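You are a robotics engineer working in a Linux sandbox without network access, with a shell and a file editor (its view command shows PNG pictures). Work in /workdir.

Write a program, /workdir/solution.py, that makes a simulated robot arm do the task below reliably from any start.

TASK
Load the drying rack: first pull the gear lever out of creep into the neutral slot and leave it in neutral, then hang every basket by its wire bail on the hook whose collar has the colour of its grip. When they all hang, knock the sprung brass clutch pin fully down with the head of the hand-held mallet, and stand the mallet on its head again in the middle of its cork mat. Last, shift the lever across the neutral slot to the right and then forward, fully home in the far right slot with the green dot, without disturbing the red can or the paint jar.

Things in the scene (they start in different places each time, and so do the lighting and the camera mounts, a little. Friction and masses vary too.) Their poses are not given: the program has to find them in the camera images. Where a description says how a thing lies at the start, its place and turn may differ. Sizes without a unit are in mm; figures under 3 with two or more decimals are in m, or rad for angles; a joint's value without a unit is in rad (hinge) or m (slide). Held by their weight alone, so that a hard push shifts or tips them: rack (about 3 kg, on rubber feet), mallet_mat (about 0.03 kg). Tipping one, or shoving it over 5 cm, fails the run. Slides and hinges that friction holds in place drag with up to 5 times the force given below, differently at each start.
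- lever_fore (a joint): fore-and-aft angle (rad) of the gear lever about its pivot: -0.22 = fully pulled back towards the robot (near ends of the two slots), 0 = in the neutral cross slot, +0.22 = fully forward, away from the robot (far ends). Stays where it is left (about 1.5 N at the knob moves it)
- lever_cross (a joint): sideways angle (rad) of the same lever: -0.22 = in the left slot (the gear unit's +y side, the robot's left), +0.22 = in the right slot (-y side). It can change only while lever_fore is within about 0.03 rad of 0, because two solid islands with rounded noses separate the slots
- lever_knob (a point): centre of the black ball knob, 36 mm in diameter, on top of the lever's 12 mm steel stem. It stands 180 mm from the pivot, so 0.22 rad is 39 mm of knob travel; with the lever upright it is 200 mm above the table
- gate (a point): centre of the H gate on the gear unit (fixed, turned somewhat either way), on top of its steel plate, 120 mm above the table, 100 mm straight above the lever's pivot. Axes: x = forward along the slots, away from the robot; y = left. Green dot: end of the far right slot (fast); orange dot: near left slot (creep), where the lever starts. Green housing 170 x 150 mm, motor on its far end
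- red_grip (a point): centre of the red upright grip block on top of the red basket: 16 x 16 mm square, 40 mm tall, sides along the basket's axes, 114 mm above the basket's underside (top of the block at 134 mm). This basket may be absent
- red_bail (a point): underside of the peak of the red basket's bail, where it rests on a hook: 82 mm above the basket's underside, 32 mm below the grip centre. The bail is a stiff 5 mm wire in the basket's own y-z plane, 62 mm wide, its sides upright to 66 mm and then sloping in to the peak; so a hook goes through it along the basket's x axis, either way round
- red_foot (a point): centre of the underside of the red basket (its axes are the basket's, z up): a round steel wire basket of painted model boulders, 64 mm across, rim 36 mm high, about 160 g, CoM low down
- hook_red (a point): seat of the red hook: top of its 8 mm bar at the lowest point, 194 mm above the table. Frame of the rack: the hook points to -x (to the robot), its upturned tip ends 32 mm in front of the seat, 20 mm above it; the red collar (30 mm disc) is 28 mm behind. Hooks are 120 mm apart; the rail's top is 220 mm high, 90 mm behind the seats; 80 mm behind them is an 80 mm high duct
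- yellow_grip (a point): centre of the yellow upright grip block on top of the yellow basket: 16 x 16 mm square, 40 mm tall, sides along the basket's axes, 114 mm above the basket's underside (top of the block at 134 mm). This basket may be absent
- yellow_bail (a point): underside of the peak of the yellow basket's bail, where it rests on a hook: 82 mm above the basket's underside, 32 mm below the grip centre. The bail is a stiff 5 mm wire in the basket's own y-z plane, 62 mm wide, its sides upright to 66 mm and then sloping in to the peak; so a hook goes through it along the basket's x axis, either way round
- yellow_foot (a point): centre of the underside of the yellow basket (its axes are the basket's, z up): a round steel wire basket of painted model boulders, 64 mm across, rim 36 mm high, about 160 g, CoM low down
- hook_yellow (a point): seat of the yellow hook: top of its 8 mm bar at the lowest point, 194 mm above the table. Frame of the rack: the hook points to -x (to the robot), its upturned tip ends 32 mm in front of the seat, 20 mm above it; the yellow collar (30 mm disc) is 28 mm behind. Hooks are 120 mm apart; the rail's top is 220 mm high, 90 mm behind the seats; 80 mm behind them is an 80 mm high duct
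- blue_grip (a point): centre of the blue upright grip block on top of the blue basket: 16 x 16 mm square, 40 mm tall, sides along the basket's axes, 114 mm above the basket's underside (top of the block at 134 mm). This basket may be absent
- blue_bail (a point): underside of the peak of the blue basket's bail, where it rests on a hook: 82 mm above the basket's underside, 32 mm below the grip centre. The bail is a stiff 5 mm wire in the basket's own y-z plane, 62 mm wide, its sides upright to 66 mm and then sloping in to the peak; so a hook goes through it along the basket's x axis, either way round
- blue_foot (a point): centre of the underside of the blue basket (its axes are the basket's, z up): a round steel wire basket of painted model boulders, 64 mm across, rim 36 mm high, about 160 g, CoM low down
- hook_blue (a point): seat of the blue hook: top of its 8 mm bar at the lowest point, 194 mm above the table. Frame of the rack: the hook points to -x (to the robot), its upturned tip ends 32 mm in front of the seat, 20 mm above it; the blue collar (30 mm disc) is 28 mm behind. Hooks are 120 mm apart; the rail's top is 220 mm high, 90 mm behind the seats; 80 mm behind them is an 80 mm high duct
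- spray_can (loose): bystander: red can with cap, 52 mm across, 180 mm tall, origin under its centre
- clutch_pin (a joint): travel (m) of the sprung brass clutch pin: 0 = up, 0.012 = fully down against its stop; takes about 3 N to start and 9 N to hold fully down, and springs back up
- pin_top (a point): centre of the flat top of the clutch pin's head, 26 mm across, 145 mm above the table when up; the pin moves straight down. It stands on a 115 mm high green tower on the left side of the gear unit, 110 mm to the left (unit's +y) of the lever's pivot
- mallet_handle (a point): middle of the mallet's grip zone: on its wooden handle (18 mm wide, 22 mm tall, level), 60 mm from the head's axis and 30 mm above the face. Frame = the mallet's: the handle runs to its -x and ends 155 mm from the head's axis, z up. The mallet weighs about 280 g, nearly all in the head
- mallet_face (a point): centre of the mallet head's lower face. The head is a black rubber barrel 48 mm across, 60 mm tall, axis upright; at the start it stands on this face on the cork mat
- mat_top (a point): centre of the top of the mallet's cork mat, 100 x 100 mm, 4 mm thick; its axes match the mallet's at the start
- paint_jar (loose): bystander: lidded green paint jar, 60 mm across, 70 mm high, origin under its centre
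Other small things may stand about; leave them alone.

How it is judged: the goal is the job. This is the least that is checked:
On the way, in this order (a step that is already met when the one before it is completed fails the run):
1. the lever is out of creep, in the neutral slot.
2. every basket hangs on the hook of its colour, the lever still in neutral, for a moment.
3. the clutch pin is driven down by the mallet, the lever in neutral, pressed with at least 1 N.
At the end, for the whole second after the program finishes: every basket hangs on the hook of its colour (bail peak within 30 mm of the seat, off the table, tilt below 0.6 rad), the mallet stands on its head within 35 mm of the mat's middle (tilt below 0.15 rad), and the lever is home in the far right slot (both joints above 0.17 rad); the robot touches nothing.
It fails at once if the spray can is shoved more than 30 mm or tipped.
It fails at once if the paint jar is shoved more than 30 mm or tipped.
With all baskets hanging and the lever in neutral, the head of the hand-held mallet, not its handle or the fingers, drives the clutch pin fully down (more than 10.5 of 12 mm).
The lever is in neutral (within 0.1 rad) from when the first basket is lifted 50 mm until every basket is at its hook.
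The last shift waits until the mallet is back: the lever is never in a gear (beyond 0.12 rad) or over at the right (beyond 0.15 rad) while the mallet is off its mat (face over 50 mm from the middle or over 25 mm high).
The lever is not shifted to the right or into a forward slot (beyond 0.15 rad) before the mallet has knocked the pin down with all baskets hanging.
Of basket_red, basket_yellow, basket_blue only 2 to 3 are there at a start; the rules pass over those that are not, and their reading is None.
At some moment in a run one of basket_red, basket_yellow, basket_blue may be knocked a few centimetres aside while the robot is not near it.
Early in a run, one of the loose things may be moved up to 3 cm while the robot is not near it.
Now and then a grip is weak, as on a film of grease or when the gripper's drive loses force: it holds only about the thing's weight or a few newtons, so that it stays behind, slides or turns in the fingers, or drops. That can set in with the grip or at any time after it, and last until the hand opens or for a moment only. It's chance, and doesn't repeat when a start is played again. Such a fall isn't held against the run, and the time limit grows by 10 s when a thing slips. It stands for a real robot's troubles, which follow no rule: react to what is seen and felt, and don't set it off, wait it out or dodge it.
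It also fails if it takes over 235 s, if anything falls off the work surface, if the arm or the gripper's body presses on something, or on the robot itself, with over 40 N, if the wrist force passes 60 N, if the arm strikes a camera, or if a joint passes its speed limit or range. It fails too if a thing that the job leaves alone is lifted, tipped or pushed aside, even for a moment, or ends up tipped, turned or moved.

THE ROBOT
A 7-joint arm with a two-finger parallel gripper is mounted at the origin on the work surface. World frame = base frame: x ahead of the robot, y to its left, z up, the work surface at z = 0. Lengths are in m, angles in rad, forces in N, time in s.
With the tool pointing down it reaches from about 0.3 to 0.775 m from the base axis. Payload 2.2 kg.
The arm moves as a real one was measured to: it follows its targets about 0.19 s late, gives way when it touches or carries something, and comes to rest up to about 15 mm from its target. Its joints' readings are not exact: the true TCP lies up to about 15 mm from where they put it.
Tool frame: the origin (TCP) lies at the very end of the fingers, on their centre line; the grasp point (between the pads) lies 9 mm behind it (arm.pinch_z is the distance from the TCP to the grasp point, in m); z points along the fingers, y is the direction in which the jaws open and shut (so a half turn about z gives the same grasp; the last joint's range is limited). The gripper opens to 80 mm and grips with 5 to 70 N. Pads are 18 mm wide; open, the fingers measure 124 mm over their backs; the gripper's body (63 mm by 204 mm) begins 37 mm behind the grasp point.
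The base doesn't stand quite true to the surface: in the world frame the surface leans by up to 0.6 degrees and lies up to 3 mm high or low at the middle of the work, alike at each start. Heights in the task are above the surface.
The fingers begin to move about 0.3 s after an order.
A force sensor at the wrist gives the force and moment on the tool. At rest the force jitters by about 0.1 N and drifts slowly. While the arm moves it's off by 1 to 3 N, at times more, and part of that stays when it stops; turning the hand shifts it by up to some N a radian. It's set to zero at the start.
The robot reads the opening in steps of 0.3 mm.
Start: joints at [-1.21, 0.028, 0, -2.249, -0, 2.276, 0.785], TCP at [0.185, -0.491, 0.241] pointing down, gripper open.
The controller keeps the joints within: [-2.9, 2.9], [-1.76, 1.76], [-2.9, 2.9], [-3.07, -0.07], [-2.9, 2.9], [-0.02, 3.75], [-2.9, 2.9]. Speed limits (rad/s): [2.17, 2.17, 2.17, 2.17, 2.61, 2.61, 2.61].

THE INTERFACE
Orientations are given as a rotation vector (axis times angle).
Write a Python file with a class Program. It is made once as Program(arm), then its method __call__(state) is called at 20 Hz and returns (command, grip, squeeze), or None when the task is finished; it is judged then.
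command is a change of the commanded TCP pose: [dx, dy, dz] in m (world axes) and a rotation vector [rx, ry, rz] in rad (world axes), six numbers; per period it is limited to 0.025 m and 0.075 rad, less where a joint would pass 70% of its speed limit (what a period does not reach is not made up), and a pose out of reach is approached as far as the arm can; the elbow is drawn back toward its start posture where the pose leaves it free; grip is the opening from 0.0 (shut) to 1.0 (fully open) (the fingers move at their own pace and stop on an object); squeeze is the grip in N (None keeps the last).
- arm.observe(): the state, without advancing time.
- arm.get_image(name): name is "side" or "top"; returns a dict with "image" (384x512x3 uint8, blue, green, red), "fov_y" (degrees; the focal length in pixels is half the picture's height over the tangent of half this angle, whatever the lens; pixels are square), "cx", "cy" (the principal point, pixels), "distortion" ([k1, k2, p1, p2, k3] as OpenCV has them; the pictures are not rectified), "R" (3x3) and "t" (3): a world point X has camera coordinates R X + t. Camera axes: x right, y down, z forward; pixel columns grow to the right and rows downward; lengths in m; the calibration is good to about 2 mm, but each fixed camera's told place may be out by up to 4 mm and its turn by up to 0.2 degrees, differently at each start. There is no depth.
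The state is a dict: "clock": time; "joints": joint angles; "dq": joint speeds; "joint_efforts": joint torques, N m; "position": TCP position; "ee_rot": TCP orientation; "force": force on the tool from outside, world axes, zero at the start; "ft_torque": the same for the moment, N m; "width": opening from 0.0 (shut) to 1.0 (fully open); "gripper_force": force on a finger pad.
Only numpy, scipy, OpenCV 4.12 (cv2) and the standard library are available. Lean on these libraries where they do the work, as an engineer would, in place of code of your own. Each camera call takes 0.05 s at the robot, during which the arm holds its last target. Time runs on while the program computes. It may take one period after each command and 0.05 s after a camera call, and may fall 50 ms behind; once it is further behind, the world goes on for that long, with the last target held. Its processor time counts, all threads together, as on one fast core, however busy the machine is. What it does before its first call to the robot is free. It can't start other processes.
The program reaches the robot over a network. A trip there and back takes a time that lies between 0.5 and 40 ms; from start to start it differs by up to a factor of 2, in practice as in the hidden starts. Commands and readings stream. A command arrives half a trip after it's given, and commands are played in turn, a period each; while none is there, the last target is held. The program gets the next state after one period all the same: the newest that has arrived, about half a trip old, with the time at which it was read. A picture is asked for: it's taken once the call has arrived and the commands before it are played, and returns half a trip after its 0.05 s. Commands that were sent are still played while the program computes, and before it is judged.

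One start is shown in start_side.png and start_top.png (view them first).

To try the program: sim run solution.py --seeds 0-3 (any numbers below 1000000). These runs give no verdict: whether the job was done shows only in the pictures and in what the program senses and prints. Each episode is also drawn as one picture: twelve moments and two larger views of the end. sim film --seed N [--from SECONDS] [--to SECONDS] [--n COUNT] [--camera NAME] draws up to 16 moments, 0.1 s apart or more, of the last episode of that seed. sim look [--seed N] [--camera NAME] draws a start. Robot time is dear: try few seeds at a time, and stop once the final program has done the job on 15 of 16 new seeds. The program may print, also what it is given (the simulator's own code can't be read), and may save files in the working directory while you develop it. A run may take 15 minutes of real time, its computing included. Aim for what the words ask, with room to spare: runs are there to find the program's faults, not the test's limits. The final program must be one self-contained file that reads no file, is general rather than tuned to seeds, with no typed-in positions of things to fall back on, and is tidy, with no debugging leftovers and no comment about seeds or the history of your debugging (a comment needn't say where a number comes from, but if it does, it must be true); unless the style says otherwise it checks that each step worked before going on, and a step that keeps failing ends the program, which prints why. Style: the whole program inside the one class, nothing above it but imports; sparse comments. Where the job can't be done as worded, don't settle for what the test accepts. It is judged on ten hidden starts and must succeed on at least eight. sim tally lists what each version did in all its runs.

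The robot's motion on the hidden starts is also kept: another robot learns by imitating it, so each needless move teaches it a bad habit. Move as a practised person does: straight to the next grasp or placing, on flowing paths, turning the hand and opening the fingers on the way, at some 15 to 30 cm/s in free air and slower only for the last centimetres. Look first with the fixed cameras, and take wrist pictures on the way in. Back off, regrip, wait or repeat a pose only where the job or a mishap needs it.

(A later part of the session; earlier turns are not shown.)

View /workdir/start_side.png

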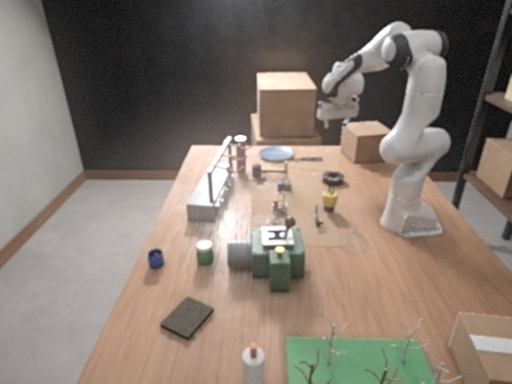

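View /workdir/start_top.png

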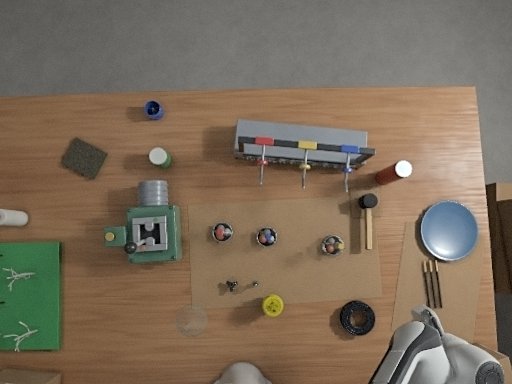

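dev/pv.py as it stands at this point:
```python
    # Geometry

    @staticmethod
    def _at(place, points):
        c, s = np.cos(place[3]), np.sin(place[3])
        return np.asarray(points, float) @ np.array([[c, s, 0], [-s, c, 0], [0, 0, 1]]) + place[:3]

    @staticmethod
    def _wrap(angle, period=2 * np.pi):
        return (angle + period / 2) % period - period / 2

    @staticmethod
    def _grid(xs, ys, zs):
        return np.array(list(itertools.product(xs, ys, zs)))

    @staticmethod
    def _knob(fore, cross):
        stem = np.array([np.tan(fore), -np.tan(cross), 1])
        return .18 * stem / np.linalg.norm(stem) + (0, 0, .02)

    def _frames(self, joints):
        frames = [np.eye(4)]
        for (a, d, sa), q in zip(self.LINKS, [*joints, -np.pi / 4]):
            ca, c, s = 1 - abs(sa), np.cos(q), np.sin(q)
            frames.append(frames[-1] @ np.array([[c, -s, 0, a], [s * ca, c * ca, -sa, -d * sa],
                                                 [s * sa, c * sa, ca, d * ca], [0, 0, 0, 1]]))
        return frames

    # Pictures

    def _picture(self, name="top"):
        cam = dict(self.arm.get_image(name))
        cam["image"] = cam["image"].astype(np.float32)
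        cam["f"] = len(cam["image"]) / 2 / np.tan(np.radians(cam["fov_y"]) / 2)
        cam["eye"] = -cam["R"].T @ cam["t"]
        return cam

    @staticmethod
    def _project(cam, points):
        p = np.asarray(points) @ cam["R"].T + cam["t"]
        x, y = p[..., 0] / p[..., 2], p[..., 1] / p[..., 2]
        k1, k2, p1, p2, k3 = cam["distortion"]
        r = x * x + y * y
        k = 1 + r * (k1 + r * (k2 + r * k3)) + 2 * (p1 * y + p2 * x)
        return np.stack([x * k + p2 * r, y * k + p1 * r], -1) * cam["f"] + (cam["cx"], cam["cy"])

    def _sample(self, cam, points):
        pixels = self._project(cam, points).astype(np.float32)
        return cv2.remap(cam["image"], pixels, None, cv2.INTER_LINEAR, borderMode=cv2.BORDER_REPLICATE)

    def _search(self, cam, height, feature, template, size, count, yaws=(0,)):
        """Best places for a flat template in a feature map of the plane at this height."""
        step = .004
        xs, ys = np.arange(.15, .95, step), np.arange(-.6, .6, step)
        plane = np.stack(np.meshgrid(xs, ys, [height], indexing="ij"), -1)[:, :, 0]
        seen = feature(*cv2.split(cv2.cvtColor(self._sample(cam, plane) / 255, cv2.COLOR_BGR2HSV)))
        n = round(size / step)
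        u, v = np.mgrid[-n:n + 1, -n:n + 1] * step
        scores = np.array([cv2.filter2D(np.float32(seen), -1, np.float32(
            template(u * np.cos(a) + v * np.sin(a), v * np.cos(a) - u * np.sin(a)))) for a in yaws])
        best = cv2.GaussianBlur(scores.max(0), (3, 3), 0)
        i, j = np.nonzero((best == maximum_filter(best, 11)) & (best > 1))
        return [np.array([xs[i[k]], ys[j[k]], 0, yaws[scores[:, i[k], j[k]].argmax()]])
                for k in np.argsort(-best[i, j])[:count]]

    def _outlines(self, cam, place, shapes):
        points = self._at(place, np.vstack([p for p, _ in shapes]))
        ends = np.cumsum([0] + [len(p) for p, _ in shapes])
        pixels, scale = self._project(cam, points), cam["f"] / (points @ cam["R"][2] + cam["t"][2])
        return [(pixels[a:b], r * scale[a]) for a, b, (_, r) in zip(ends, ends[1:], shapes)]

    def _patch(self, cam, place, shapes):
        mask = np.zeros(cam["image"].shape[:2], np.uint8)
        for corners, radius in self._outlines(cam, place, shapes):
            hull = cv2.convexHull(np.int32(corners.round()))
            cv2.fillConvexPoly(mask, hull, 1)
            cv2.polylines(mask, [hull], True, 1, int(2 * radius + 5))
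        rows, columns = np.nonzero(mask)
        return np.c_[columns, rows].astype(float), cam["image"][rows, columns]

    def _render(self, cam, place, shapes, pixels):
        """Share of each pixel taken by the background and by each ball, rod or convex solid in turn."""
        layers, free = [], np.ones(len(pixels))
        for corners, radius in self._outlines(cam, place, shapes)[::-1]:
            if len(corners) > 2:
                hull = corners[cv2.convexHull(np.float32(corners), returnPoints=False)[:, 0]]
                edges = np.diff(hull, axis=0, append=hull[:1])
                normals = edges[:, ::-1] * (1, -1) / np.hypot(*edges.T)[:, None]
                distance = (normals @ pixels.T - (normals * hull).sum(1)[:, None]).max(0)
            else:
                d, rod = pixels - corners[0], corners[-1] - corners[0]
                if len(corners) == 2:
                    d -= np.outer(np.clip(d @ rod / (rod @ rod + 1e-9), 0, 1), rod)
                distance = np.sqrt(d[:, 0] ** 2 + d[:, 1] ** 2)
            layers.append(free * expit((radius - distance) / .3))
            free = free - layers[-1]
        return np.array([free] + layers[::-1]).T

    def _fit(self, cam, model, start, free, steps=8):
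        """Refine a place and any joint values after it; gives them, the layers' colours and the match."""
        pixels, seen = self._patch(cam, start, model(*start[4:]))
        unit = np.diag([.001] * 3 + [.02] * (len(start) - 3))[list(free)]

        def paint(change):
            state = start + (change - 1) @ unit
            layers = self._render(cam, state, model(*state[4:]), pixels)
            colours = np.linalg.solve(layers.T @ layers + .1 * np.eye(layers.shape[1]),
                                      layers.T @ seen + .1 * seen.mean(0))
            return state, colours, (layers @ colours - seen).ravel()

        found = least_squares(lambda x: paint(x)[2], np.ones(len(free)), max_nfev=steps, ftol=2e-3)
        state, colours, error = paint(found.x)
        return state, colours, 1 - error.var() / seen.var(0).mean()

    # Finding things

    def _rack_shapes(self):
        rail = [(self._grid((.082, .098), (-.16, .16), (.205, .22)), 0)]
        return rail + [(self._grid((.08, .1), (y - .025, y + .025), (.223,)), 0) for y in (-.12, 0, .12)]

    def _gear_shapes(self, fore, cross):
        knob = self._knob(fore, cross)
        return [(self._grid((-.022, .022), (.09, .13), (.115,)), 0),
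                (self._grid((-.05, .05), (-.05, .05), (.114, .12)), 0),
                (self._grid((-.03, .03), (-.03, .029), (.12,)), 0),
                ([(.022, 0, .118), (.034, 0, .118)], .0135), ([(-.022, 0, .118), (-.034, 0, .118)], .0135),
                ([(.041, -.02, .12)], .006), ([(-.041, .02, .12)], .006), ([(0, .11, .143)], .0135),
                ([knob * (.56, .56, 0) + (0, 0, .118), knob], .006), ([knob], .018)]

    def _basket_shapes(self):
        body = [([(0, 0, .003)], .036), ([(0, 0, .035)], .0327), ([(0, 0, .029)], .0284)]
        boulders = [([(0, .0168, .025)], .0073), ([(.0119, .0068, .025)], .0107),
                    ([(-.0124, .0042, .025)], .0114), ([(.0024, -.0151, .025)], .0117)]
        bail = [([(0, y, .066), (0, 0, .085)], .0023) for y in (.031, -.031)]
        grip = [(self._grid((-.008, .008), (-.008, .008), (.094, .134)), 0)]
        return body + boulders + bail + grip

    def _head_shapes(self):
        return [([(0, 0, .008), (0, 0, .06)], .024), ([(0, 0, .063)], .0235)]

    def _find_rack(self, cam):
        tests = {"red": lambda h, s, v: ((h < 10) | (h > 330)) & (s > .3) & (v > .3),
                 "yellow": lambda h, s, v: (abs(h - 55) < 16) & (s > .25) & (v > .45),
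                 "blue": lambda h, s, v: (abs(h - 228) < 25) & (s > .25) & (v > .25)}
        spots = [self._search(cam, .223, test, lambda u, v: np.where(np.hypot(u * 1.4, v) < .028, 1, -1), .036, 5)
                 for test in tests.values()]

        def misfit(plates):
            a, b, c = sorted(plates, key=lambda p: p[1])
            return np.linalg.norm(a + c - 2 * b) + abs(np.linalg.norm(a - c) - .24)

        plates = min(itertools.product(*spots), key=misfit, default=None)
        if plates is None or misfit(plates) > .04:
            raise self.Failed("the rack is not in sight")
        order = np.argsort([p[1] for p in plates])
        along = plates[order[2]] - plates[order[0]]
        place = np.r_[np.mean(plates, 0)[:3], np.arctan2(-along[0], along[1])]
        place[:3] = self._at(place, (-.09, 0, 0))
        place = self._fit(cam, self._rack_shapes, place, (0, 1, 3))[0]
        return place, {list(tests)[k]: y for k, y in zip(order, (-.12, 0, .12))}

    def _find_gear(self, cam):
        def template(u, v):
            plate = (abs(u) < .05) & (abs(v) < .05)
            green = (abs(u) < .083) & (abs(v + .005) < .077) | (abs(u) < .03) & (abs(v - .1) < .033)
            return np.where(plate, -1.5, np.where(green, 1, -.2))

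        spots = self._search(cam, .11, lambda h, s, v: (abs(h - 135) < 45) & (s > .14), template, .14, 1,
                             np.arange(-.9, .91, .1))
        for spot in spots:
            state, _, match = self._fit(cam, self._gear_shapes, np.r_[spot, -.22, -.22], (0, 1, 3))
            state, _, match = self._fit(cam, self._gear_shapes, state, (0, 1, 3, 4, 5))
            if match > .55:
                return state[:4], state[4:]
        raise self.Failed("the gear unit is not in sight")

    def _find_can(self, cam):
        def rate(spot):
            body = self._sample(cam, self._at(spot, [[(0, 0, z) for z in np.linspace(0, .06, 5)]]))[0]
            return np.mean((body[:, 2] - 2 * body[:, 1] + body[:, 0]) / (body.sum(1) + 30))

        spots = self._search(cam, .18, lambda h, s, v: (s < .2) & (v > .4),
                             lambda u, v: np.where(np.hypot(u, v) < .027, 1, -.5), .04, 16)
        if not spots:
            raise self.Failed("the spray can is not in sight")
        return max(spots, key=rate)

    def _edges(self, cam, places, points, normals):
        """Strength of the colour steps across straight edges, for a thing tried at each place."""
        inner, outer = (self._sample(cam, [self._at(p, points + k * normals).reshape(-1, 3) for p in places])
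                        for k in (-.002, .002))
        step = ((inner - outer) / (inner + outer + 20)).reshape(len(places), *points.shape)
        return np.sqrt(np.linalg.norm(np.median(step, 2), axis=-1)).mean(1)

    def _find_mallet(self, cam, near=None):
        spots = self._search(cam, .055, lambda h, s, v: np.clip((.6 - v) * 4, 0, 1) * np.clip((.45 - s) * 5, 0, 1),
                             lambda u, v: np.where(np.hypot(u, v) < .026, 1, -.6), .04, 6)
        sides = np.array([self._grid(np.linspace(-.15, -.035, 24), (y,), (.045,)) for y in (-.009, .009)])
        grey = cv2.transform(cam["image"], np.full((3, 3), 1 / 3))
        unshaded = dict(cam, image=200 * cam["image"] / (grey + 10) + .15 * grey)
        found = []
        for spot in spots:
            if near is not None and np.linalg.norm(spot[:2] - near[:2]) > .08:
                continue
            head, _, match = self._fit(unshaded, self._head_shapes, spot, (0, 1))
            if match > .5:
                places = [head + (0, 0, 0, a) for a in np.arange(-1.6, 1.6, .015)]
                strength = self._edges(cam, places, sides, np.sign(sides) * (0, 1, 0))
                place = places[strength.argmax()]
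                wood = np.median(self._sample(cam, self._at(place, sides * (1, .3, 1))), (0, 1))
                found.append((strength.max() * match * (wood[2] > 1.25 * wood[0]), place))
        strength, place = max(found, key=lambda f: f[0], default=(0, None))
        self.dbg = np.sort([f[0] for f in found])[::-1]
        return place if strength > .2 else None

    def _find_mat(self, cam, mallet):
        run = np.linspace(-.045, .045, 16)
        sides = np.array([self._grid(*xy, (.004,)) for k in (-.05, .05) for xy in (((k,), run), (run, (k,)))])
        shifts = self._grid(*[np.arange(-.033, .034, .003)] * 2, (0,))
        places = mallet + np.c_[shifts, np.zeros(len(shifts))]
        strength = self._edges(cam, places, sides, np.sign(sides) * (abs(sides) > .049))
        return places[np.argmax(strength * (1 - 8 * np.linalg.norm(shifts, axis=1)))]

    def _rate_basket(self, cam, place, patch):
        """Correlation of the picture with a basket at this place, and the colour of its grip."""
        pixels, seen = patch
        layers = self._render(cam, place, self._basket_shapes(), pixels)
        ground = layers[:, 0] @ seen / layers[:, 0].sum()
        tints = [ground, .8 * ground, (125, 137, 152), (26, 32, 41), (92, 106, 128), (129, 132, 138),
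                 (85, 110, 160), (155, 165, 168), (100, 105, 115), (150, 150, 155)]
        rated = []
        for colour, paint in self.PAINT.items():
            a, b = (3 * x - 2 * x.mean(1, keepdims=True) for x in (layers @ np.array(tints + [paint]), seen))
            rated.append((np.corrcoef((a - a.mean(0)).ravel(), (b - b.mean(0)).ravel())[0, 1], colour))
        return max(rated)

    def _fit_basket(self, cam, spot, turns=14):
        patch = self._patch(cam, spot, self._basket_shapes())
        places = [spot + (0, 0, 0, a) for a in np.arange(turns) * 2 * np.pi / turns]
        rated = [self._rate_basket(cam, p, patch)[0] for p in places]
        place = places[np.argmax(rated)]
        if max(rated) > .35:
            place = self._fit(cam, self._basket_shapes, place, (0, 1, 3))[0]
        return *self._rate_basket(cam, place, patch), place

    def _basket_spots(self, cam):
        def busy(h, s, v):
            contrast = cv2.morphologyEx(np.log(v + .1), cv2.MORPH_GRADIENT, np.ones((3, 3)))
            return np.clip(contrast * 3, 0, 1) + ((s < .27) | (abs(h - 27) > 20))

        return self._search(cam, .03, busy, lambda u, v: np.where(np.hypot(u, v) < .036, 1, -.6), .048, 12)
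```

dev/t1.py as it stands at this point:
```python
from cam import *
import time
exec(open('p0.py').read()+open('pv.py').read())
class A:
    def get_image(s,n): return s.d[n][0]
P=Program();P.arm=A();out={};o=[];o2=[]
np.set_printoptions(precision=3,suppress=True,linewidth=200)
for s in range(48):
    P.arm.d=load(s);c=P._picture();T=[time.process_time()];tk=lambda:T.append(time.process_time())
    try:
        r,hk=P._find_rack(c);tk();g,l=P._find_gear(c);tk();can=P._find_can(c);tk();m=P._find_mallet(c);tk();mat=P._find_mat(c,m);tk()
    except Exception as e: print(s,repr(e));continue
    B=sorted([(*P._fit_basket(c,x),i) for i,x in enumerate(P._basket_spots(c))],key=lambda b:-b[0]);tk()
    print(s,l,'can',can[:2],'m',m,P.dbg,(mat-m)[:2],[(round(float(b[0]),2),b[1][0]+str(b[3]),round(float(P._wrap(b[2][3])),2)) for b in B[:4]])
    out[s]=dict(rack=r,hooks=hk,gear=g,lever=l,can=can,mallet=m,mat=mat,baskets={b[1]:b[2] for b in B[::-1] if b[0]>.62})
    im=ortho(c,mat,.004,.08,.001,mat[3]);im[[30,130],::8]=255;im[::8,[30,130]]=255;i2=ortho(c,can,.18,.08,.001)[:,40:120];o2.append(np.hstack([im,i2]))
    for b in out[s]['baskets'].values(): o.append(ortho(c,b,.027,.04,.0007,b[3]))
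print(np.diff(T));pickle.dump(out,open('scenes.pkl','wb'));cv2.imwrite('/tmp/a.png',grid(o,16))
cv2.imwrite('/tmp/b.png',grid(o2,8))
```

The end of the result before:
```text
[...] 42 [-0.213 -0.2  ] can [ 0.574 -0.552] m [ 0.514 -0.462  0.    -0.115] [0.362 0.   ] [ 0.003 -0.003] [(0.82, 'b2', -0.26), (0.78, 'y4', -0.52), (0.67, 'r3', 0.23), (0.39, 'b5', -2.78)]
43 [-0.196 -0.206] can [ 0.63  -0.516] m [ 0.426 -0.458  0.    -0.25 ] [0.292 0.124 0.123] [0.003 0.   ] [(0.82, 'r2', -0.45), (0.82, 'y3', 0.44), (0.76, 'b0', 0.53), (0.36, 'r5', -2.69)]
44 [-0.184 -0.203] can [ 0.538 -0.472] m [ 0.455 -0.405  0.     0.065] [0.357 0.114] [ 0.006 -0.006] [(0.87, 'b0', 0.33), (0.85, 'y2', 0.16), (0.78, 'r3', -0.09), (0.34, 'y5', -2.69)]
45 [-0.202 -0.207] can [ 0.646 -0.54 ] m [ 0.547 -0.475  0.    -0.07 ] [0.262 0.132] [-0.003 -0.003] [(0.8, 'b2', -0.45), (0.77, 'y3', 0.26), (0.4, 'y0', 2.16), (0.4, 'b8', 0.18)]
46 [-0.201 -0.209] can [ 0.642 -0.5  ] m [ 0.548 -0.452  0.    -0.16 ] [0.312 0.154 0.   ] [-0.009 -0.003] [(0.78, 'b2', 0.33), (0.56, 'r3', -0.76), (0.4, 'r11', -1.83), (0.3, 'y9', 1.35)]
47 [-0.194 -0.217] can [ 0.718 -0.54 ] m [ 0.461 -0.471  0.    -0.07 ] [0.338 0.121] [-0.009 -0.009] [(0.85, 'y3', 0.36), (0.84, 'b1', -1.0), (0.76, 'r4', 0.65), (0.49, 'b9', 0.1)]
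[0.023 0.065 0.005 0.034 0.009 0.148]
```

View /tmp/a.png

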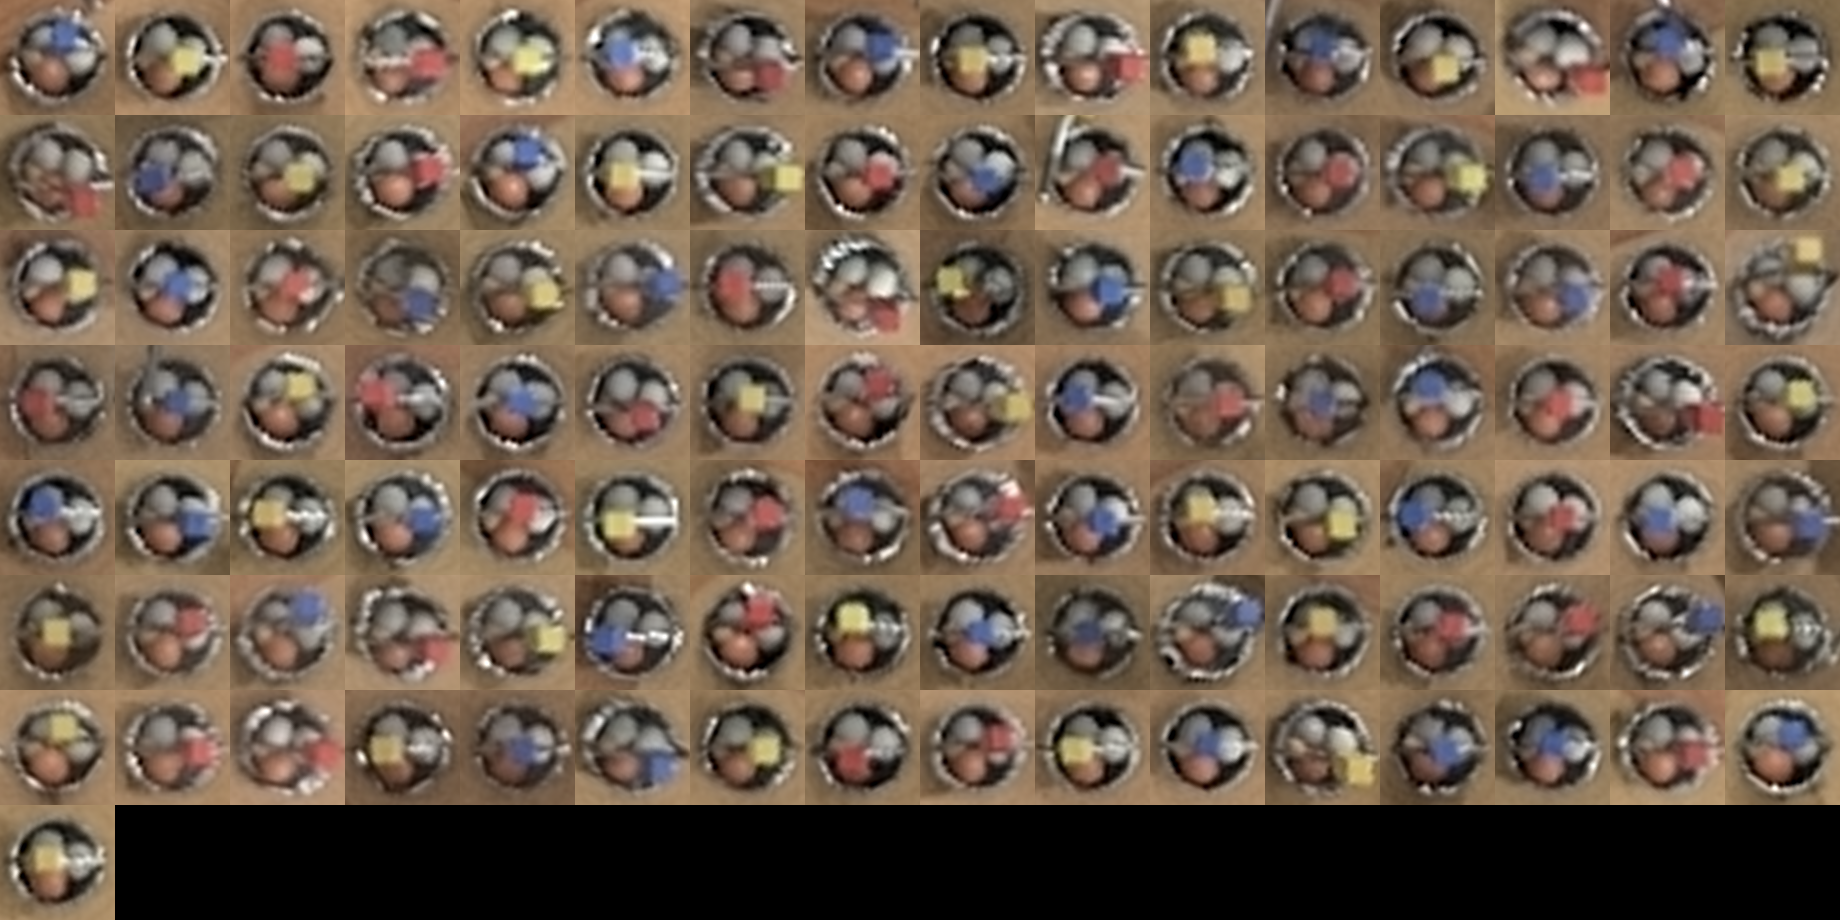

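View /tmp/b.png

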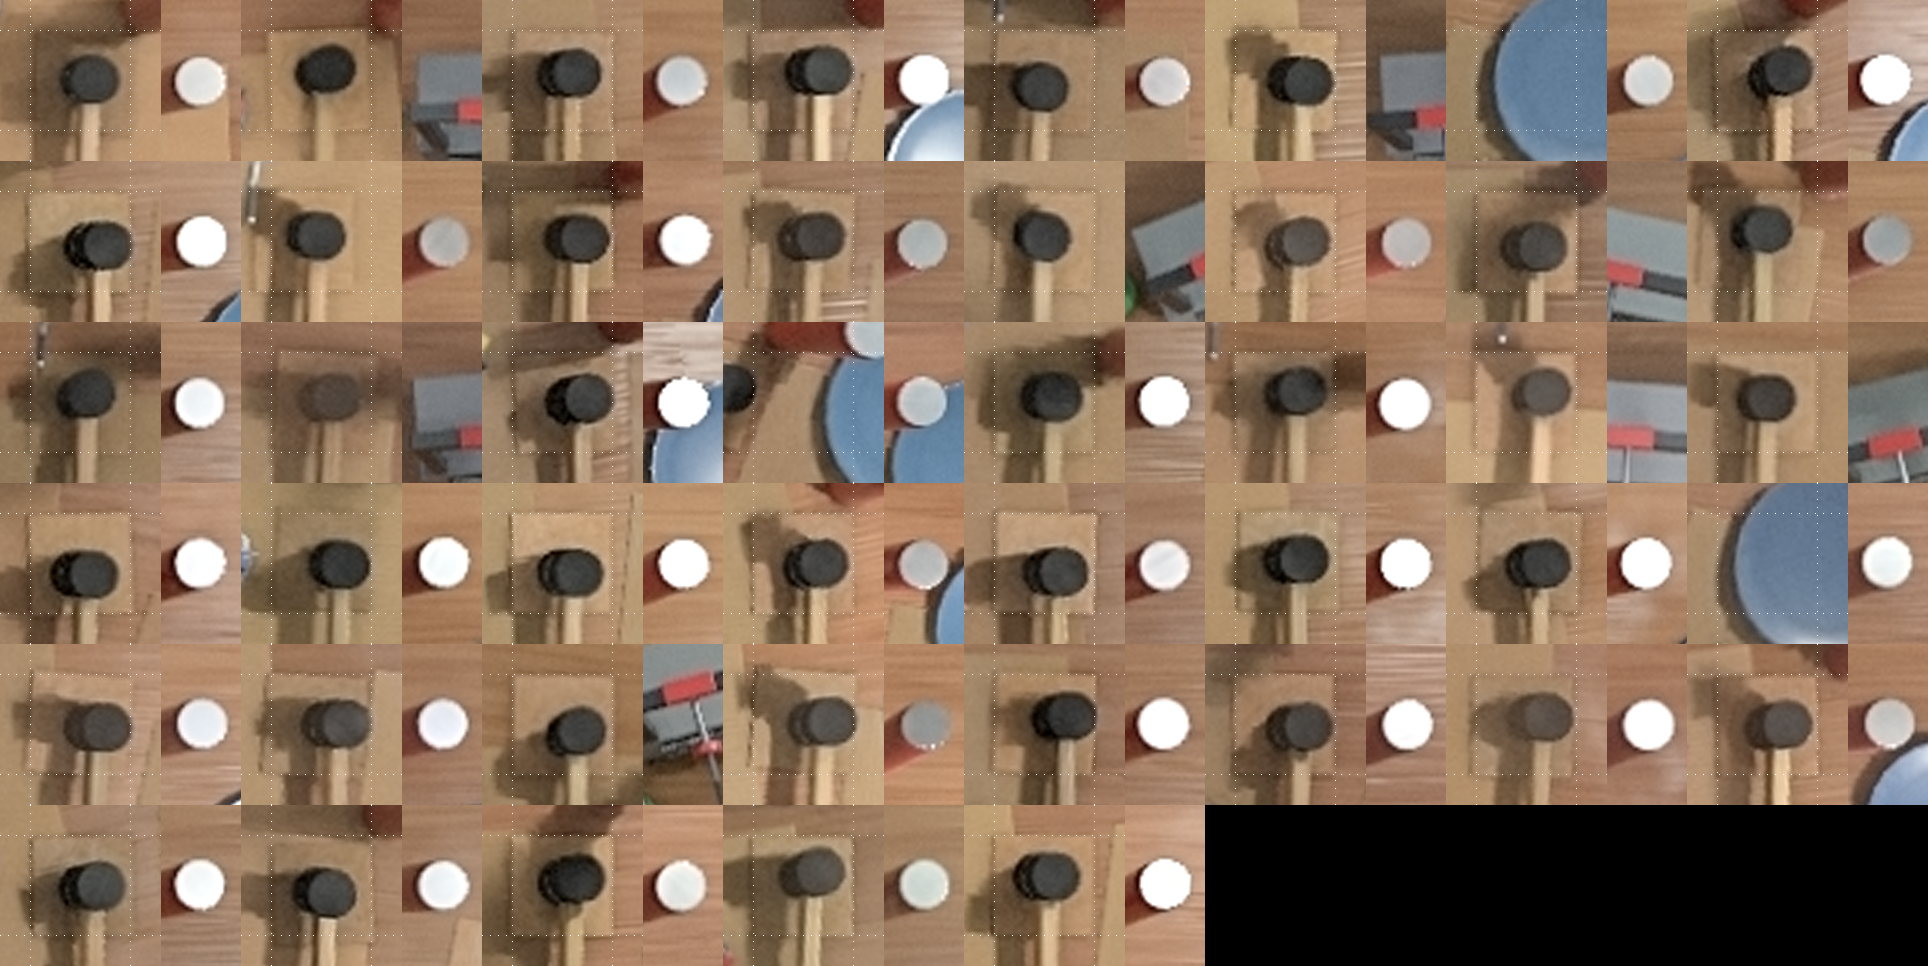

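```bash
cd /workdir/dev; export OMP_NUM_THREADS=1; python3 - <<'E'
s=open('pv.py').read()
s=s.replace('''        return [np.array([xs[i[k]], ys[j[k]], 0, yaws[scores[:, i[k], j[k]].argmax()]])
                for k in np.argsort(-best[i, j])[:count]]
''','''        spots = (np.array([xs[i[k]], ys[j[k]], 0, yaws[scores[:, i[k], j[k]].argmax()]])
                 for k in np.argsort(-best[i, j]))
        return list(itertools.islice(filter(self._on_free_table, spots), count))

    def _on_free_table(self, spot):
        return not any(np.all(abs(self._within(place, spot[:3])[:2] - middle) < half)
                       for place, middle, half in self.footprints)
''')
s=s.replace('''    @staticmethod
    def _wrap''','''    def _within(self, place, points):
        return self._at((0, 0, 0, -place[3]), points - place[:3])

    @staticmethod
    def _wrap''')
s=s.replace('''        grey = cv2.transform(cam["image"], np.full((3, 3), 1 / 3))
        unshaded = dict(cam, image=200 * cam["image"] / (grey + 10) + .15 * grey)
''','''        _, saturation, value = cv2.split(cv2.cvtColor(cam["image"] + 10, cv2.COLOR_BGR2HSV))
        unshaded = dict(cam, image=np.dstack([400 * saturation, .4 * value]))
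''')
s=s.replace('''            head, _, match = self._fit(unshaded, self._head_shapes, spot, (0, 1))
            if match > .5:''','''            head, colours, match = self._fit(unshaded, self._head_shapes, spot, (0, 1))
            if np.all(colours[-1] < .8 * colours[0]):''').replace("strength > .2 else","strength > .12 else")
s=s.replace("def _edges(self, cam, places, points, normals):","def _edges(self, cam, places, points, normals):").replace("axis=-1)).mean(1)\n\n    def _find_mallet","axis=-1))\n\n    def _find_mallet").replace("np.sign(sides) * (0, 1, 0))","np.sign(sides) * (0, 1, 0)).mean(1)")
s=s.replace('''        return places[np.argmax(strength * (1 - 8 * np.linalg.norm(shifts, axis=1)))]''','''        return places[np.argmax(np.tanh(strength / .17).mean(1) - 300 * (shifts ** 2).sum(1))]''')
a=s.index("    def _fit_basket");b=s.index("    def _basket_spots")
s=s[:a]+'''    def _fit_basket(self, cam, spot, turns=14):
        patch = self._patch(cam, spot, self._basket_shapes())
        places = [spot + (0, 0, 0, a) for a in np.arange(turns) * 2 * np.pi / turns]
        rated = [self._rate_basket(cam, p, patch)[0] for p in places]
        if max(rated) < .35:
            return 0, None, spot
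        place, colours, _ = self._fit(cam, self._basket_shapes, places[np.argmax(rated)], (0, 1, 3))
        match, colour = self._rate_basket(cam, place, patch)
        grey, orange, pale = np.log(colours[5:8, 2].clip(1) / colours[5:8, 0].clip(1))
        self.dbg2 = orange - max(grey, pale)
        return match * np.clip((orange - max(grey, pale)) / .2, 0, 1), colour, place

'''+s[b:]
s=s.replace("3 * x - 2 * x.mean","4 * x - 3 * x.mean")
open('pv.py','w').write(s)
t=open('t1.py').read().replace("r,hk=P._find_rack(c)","P.footprints=[];r,hk=P._find_rack(c)").replace("can=P._find_can(c)","P.footprints=[(r,(.135,0),(.085,.2)),(g,(.04,0),(.14,.085))];can=P._find_can(c)")
t=t.replace("print(s,l,'can',can[:2],'m',m,","print(s,can[:2],m[:2],").replace("b[1][0]+str(b[3]),round(float(P._wrap(b[2][3])),2)","str(b[1])[0]+str(b[3]),round(float(b[4]),2)").replace("(c,x),i)","(c,x),i,P.dbg2)").replace("P=Program();","P=Program();P.dbg2=0;").replace(">.62",">.5")
open('t1.py','w').write(t)
E
python3 t1.py
```

View /tmp/b.png

```text
0 [ 0.57  -0.372] [ 0.5 -0.3] [0.311 0.073 0.062 0.051] [ 0.    -0.003] [(0.86, 'r4', 0.39), (0.85, 'y3', 0.42), (0.84, 'b2', 0.42), (0.0, 'y0', -0.25)]
1 [ 0.626 -0.448] [ 0.563 -0.362] [0.271 0.066 0.056 0.042 0.   ] [-0.003 -0.006] [(0.86, 'b1', 0.37), (0.84, 'y2', 0.44), (0.8, 'r3', 0.27), (0.0, 'y0', -0.42)]
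2 [ 0.698 -0.476] [ 0.47  -0.409] [0.23  0.068 0.058 0.   ] [-0.003  0.   ] [(0.85, 'b3', 0.47), (0.84, 'y4', 0.41), (0.75, 'r2', 0.36), (0.0, 'N0', -0.03)]
3 [ 0.57  -0.572] [ 0.503 -0.501] [0.3   0.055 0.052] [-0.009  0.   ] [(0.81, 'y2', 0.2), (0.72, 'r1', 0.34), (0.07, 'b4', 0.03), (0.0, 'N0', -0.03)]
4 [ 0.53 -0.38] [ 0.439 -0.303] [0.325 0.   ] [0.    0.003] [(0.83, 'y2', 0.47), (0.76, 'b3', 0.46), (0.39, 'r11', 0.34), (0.0, 'N0', 0.03)]
5 [ 0.694 -0.528] [ 0.407 -0.436] [0.288 0.   ] [ 0.    -0.003] [(0.84, 'y4', 0.41), (0.78, 'b3', 0.49), (0.72, 'r2', 0.32), (0.12, 'b9', 0.05)]
6 [ 0.63 -0.54] [ 0.451 -0.494] [0.312 0.067] [-0.012  0.003] [(0.83, 'y3', 0.39), (0.8, 'b1', 0.3), (0.76, 'r4', 0.36), (0.0, 'r5', 0.0)]
7 [ 0.566 -0.532] [ 0.5   -0.463] [0.317 0.077 0.061] [-0.003  0.   ] [(0.86, 'y2', 0.42), (0.85, 'b1', 0.45), (0.81, 'r4', 0.3), (0.4, 'r11', 0.52)]
8 [ 0.598 -0.528] [ 0.464 -0.483] [0.292 0.066 0.057] [0.006 0.003] [(0.82, 'b1', 0.31), (0.81, 'r4', 0.39), (0.74, 'y3', 0.39), (0.42, 'r11', 0.56)]
9 [ 0.686 -0.476] [ 0.456 -0.325] [0.263 0.   ] [-0.006  0.   ] [(0.84, 'b0', 0.36), (0.72, 'r2', 0.31), (0.0, 'N1', 0.36), (0.0, 'N3', 0.31)]
10 [ 0.578 -0.512] [ 0.513 -0.445] [0.326 0.048] [-0.003  0.   ] [(0.84, 'b1', 0.23), (0.79, 'y3', 0.33), (0.79, 'r5', 0.31), (0.46, 'r10', 0.54)]
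11 [ 0.646 -0.492] [ 0.429 -0.34 ] [0.204 0.092 0.082 0.043] [-0.012 -0.003] [(0.88, 'b0', 0.27), (0.86, 'y2', 0.36), (0.4, 'r10', 0.57), (0.0, 'y1', -0.71)]
12 [ 0.626 -0.496] [ 0.59  -0.298] [0.18  0.072 0.052 0.045 0.043 0.037] [0.009 0.003] [(0.85, 'r2', 0.34), (0.8, 'b0', 0.23), (0.0, 'N1', 0.23), (0.0, 'N3', 0.34)]
13 [ 0.706 -0.536] [ 0.531 -0.482] [0.219 0.053 0.042 0.   ] [-0.003 -0.009] [(0.86, 'y1', 0.43), (0.84, 'r2', 0.2), (0.09, 'b4', 0.05), (0.0, 'N0', -0.48)]
14 [ 0.594 -0.468] [ 0.449 -0.296] [0.315 0.042] [-0.003 -0.012] [(0.87, 'b0', 0.45), (0.79, 'y2', 0.22), (0.0, 'N1', 0.45), (0.0, 'N3', 0.22)]
15 [ 0.63  -0.516] [ 0.492 -0.454] [0.244 0.08  0.037 0.036] [ 0.006 -0.006] [(0.83, 'b1', 0.33), (0.81, 'r2', 0.37), (0.16, 'y7', 0.08), (0.0, 'N0', -0.5)]
16 [ 0.638 -0.524] [ 0.583 -0.392] [0.315 0.052 0.043 0.042 0.038] [ 0.009 -0.003] [(0.83, 'r3', 0.42), (0.74, 'y2', 0.42), (0.0, 'y0', -0.39), (0.0, 'N1', -0.39)]
17 [ 0.598 -0.528] [ 0.516 -0.444] [0.365 0.059 0.058] [ 0.006 -0.009] [(0.83, 'r2', 0.34), (0.81, 'b0', 0.4), (0.77, 'y3', 0.37), (0.0, 'N1', 0.4)]
18 [ 0.654 -0.44 ] [ 0.58  -0.376] [0.334 0.056 0.055 0.   ] [-0.006 -0.003] [(0.84, 'b0', 0.4), (0.76, 'y4', 0.5), (0.69, 'r2', 0.32), (0.14, 'y8', 0.06)]
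19 [ 0.638 -0.464] [ 0.599 -0.325] [0.351 0.055 0.048 0.042 0.   ] [-0.006 -0.006] [(0.78, 'r3', 0.25), (0.77, 'y4', 0.46), (0.3, 'b0', 0.07), (0.0, 'N1', 0.07)]
20 [ 0.61  -0.536] [ 0.592 -0.382] [0.266 0.063 0.048] [-0.006 -0.009] [(0.82, 'b1', 0.35), (0.81, 'r3', 0.38), (0.35, 'r9', 0.53), (0.07, 'b8', 0.04)]
21 [ 0.542 -0.556] [ 0.472 -0.481] [0.291 0.067 0.05 ] [ 0.    -0.003] [(0.83, 'b0', 0.41), (0.78, 'r4', 0.38), (0.7, 'y3', 0.38), (0.02, 'r5', 0.01)]
22 [ 0.534 -0.564] [ 0.465 -0.484] [0.329 0.058 0.057] [-0.003  0.   ] [(0.85, 'b1', 0.41), (0.81, 'r2', 0.4), (0.77, 'y4', 0.33), (0.44, 'r11', 0.47)]
23 [ 0.554 -0.448] [ 0.504 -0.366] [0.312 0.081 0.072 0.062] [-0.006 -0.006] [(0.84, 'y2', 0.43), (0.82, 'r0', 0.38), (0.0, 'N1', 0.38), (0.0, 'N3', 0.43)]
24 [ 0.618 -0.476] [ 0.588 -0.351] [0.277 0.064 0.055] [0.006 0.009] [(0.86, 'b1', 0.36), (0.77, 'y3', 0.42), (0.75, 'r4', 0.37), (0.0, 'N0', 0.43)]
25 [ 0.674 -0.52 ] [ 0.599 -0.341] [0.31] [-0.003  0.003] [(0.79, 'b2', 0.31), (0.76, 'r6', 0.21), (0.6, 'y4', 0.29), (0.45, 'r10', 0.46)]
26 [ 0.662 -0.488] [ 0.538 -0.321] [0.23  0.098 0.071 0.059] [-0.003 -0.009] [(0.88, 'r2', 0.38), (0.81, 'b1', 0.43), (0.0, 'N0', 0.46), (0.0, 'N3', 0.38)]
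27 [ 0.666 -0.552] [ 0.513 -0.478] [0.284 0.056 0.   ] [ 0.012 -0.009] [(0.84, 'b0', 0.41), (0.81, 'y3', 0.21), (0.74, 'r1', 0.41), (0.44, 'b9', 0.78)]
28 [ 0.626 -0.52 ] [ 0.472 -0.355] [0.289 0.051 0.048] [0.    0.003] [(0.82, 'b2', 0.39), (0.81, 'y3', 0.4), (0.35, 'r11', 0.41), (0.01, 'r4', 0.0)]
29 [ 0.706 -0.524] [ 0.431 -0.468] [0.29  0.069 0.063 0.049] [0.009 0.   ] [(0.84, 'r3', 0.38), (0.84, 'y0', 0.47), (0.83, 'b1', 0.41), (0.41, 'r10', 0.54)]
30 [ 0.538 -0.52 ] [ 0.464 -0.448] [0.311 0.077 0.053 0.042 0.   ] [0.006 0.   ] [(0.83, 'b1', 0.45), (0.24, 'r3', 0.06), (0.0, 'r0', -0.18), (0.0, 'N2', 0.45)]
31 [ 0.646 -0.476] [ 0.447 -0.423] [0.271 0.   ] [ 0.012 -0.006] [(0.85, 'b0', 0.38), (0.84, 'y4', 0.37), (0.66, 'r2', 0.34), (0.0, 'N1', 0.38)]
32 [ 0.686 -0.54 ] [ 0.477 -0.437] [0.281 0.077 0.057] [ 0.    -0.009] [(0.86, 'b1', 0.36), (0.82, 'y3', 0.42), (0.0, 'N0', -0.02), (0.0, 'N2', 0.36)]
33 [ 0.614 -0.516] [ 0.483 -0.426] [0.279 0.057 0.044] [ 0.003 -0.006] [(0.87, 'b1', 0.27), (0.85, 'r3', 0.38), (0.43, 'r11', 0.59), (0.25, 'b5', 0.11)]
34 [ 0.642 -0.516] [ 0.537 -0.314] [0.277 0.035 0.   ] [ 0.    -0.003] [(0.82, 'y4', 0.44), (0.79, 'b2', 0.34), (0.38, 'r9', 0.41), (0.0, 'N0', 0.59)]
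35 [ 0.622 -0.532] [ 0.497 -0.485] [0.214 0.065 0.038 0.032] [0.003 0.   ] [(0.87, 'b1', 0.4), (0.79, 'r2', 0.34), (0.0, 'N0', 0.41), (0.0, 'N3', 0.34)]
36 [ 0.638 -0.54 ] [ 0.453 -0.504] [0.306 0.072 0.065 0.064] [-0.003  0.003] [(0.78, 'b1', 0.26), (0.75, 'y4', 0.35), (0.69, 'r3', 0.29), (0.13, 'b8', 0.06)]
37 [ 0.61  -0.464] [ 0.61  -0.329] [0.369 0.06  0.   ] [0.015 0.   ] [(0.85, 'b1', 0.4), (0.83, 'y2', 0.31), (0.76, 'r5', 0.35), (0.0, 'N0', 0.06)]
38 [ 0.774 -0.572] [ 0.49  -0.508] [0.273 0.049 0.046 0.042 0.039] [0.003 0.   ] [(0.77, 'b3', 0.35), (0.65, 'r1', 0.29), (0.01, 'b6', 0.0), (0.0, 'y0', -0.49)]
39 [ 0.658 -0.5  ] [ 0.532 -0.44 ] [0.341 0.055 0.052] [0.003 0.003] [(0.81, 'r1', 0.37), (0.81, 'y4', 0.25), (0.71, 'b3', 0.46), (0.0, 'N0', 0.0)]
40 [ 0.666 -0.5  ] [ 0.515 -0.465] [0.336 0.064] [0.006 0.   ] [(0.78, 'b3', 0.37), (0.77, 'y2', 0.45), (0.76, 'r5', 0.32), (0.19, 'b9', 0.09)]
41 [ 0.666 -0.476] [ 0.494 -0.43 ] [0.264 0.06  0.054] [-0.006  0.   ] [(0.81, 'r1', 0.35), (0.77, 'y4', 0.29), (0.0, 'N0', 0.09), (0.0, 'N2', 0.35)]
42 [ 0.574 -0.552] [ 0.514 -0.461] [0.368 0.063 0.056 0.043] [ 0.003 -0.003] [(0.84, 'b2', 0.37), (0.79, 'y4', 0.44), (0.71, 'r3', 0.28), (0.46, 'r11', 0.57)]
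43 [ 0.63  -0.516] [ 0.427 -0.456] [0.282 0.038 0.   ] [-0.003 -0.003] [(0.84, 'r2', 0.52), (0.82, 'y3', 0.25), (0.79, 'b0', 0.32), (0.0, 'N1', 0.32)]
44 [ 0.538 -0.472] [ 0.455 -0.401] [0.328 0.   ] [ 0.006 -0.009] [(0.87, 'b0', 0.42), (0.85, 'y2', 0.43), (0.78, 'r3', 0.36), (0.0, 'N1', 0.42)]
45 [ 0.646 -0.54 ] [ 0.543 -0.467] [0.281 0.087 0.057] [ 0.    -0.009] [(0.82, 'b2', 0.32), (0.79, 'y3', 0.38), (0.37, 'r10', 0.27), (0.0, 'y0', -0.27)]
46 [ 0.642 -0.5  ] [ 0.548 -0.451] [0.298 0.036] [-0.009 -0.003] [(0.81, 'b2', 0.45), (0.61, 'r3', 0.35), (0.42, 'r10', 0.54), (0.0, 'N0', 0.27)]
47 [ 0.718 -0.54 ] [ 0.462 -0.467] [0.323 0.077 0.07  0.062] [-0.009 -0.009] [(0.86, 'b1', 0.53), (0.86, 'y3', 0.41), (0.77, 'r4', 0.4), (0.08, 'b9', 0.03)]
[0.027 0.072 0.007 0.047 0.01  0.164]
```

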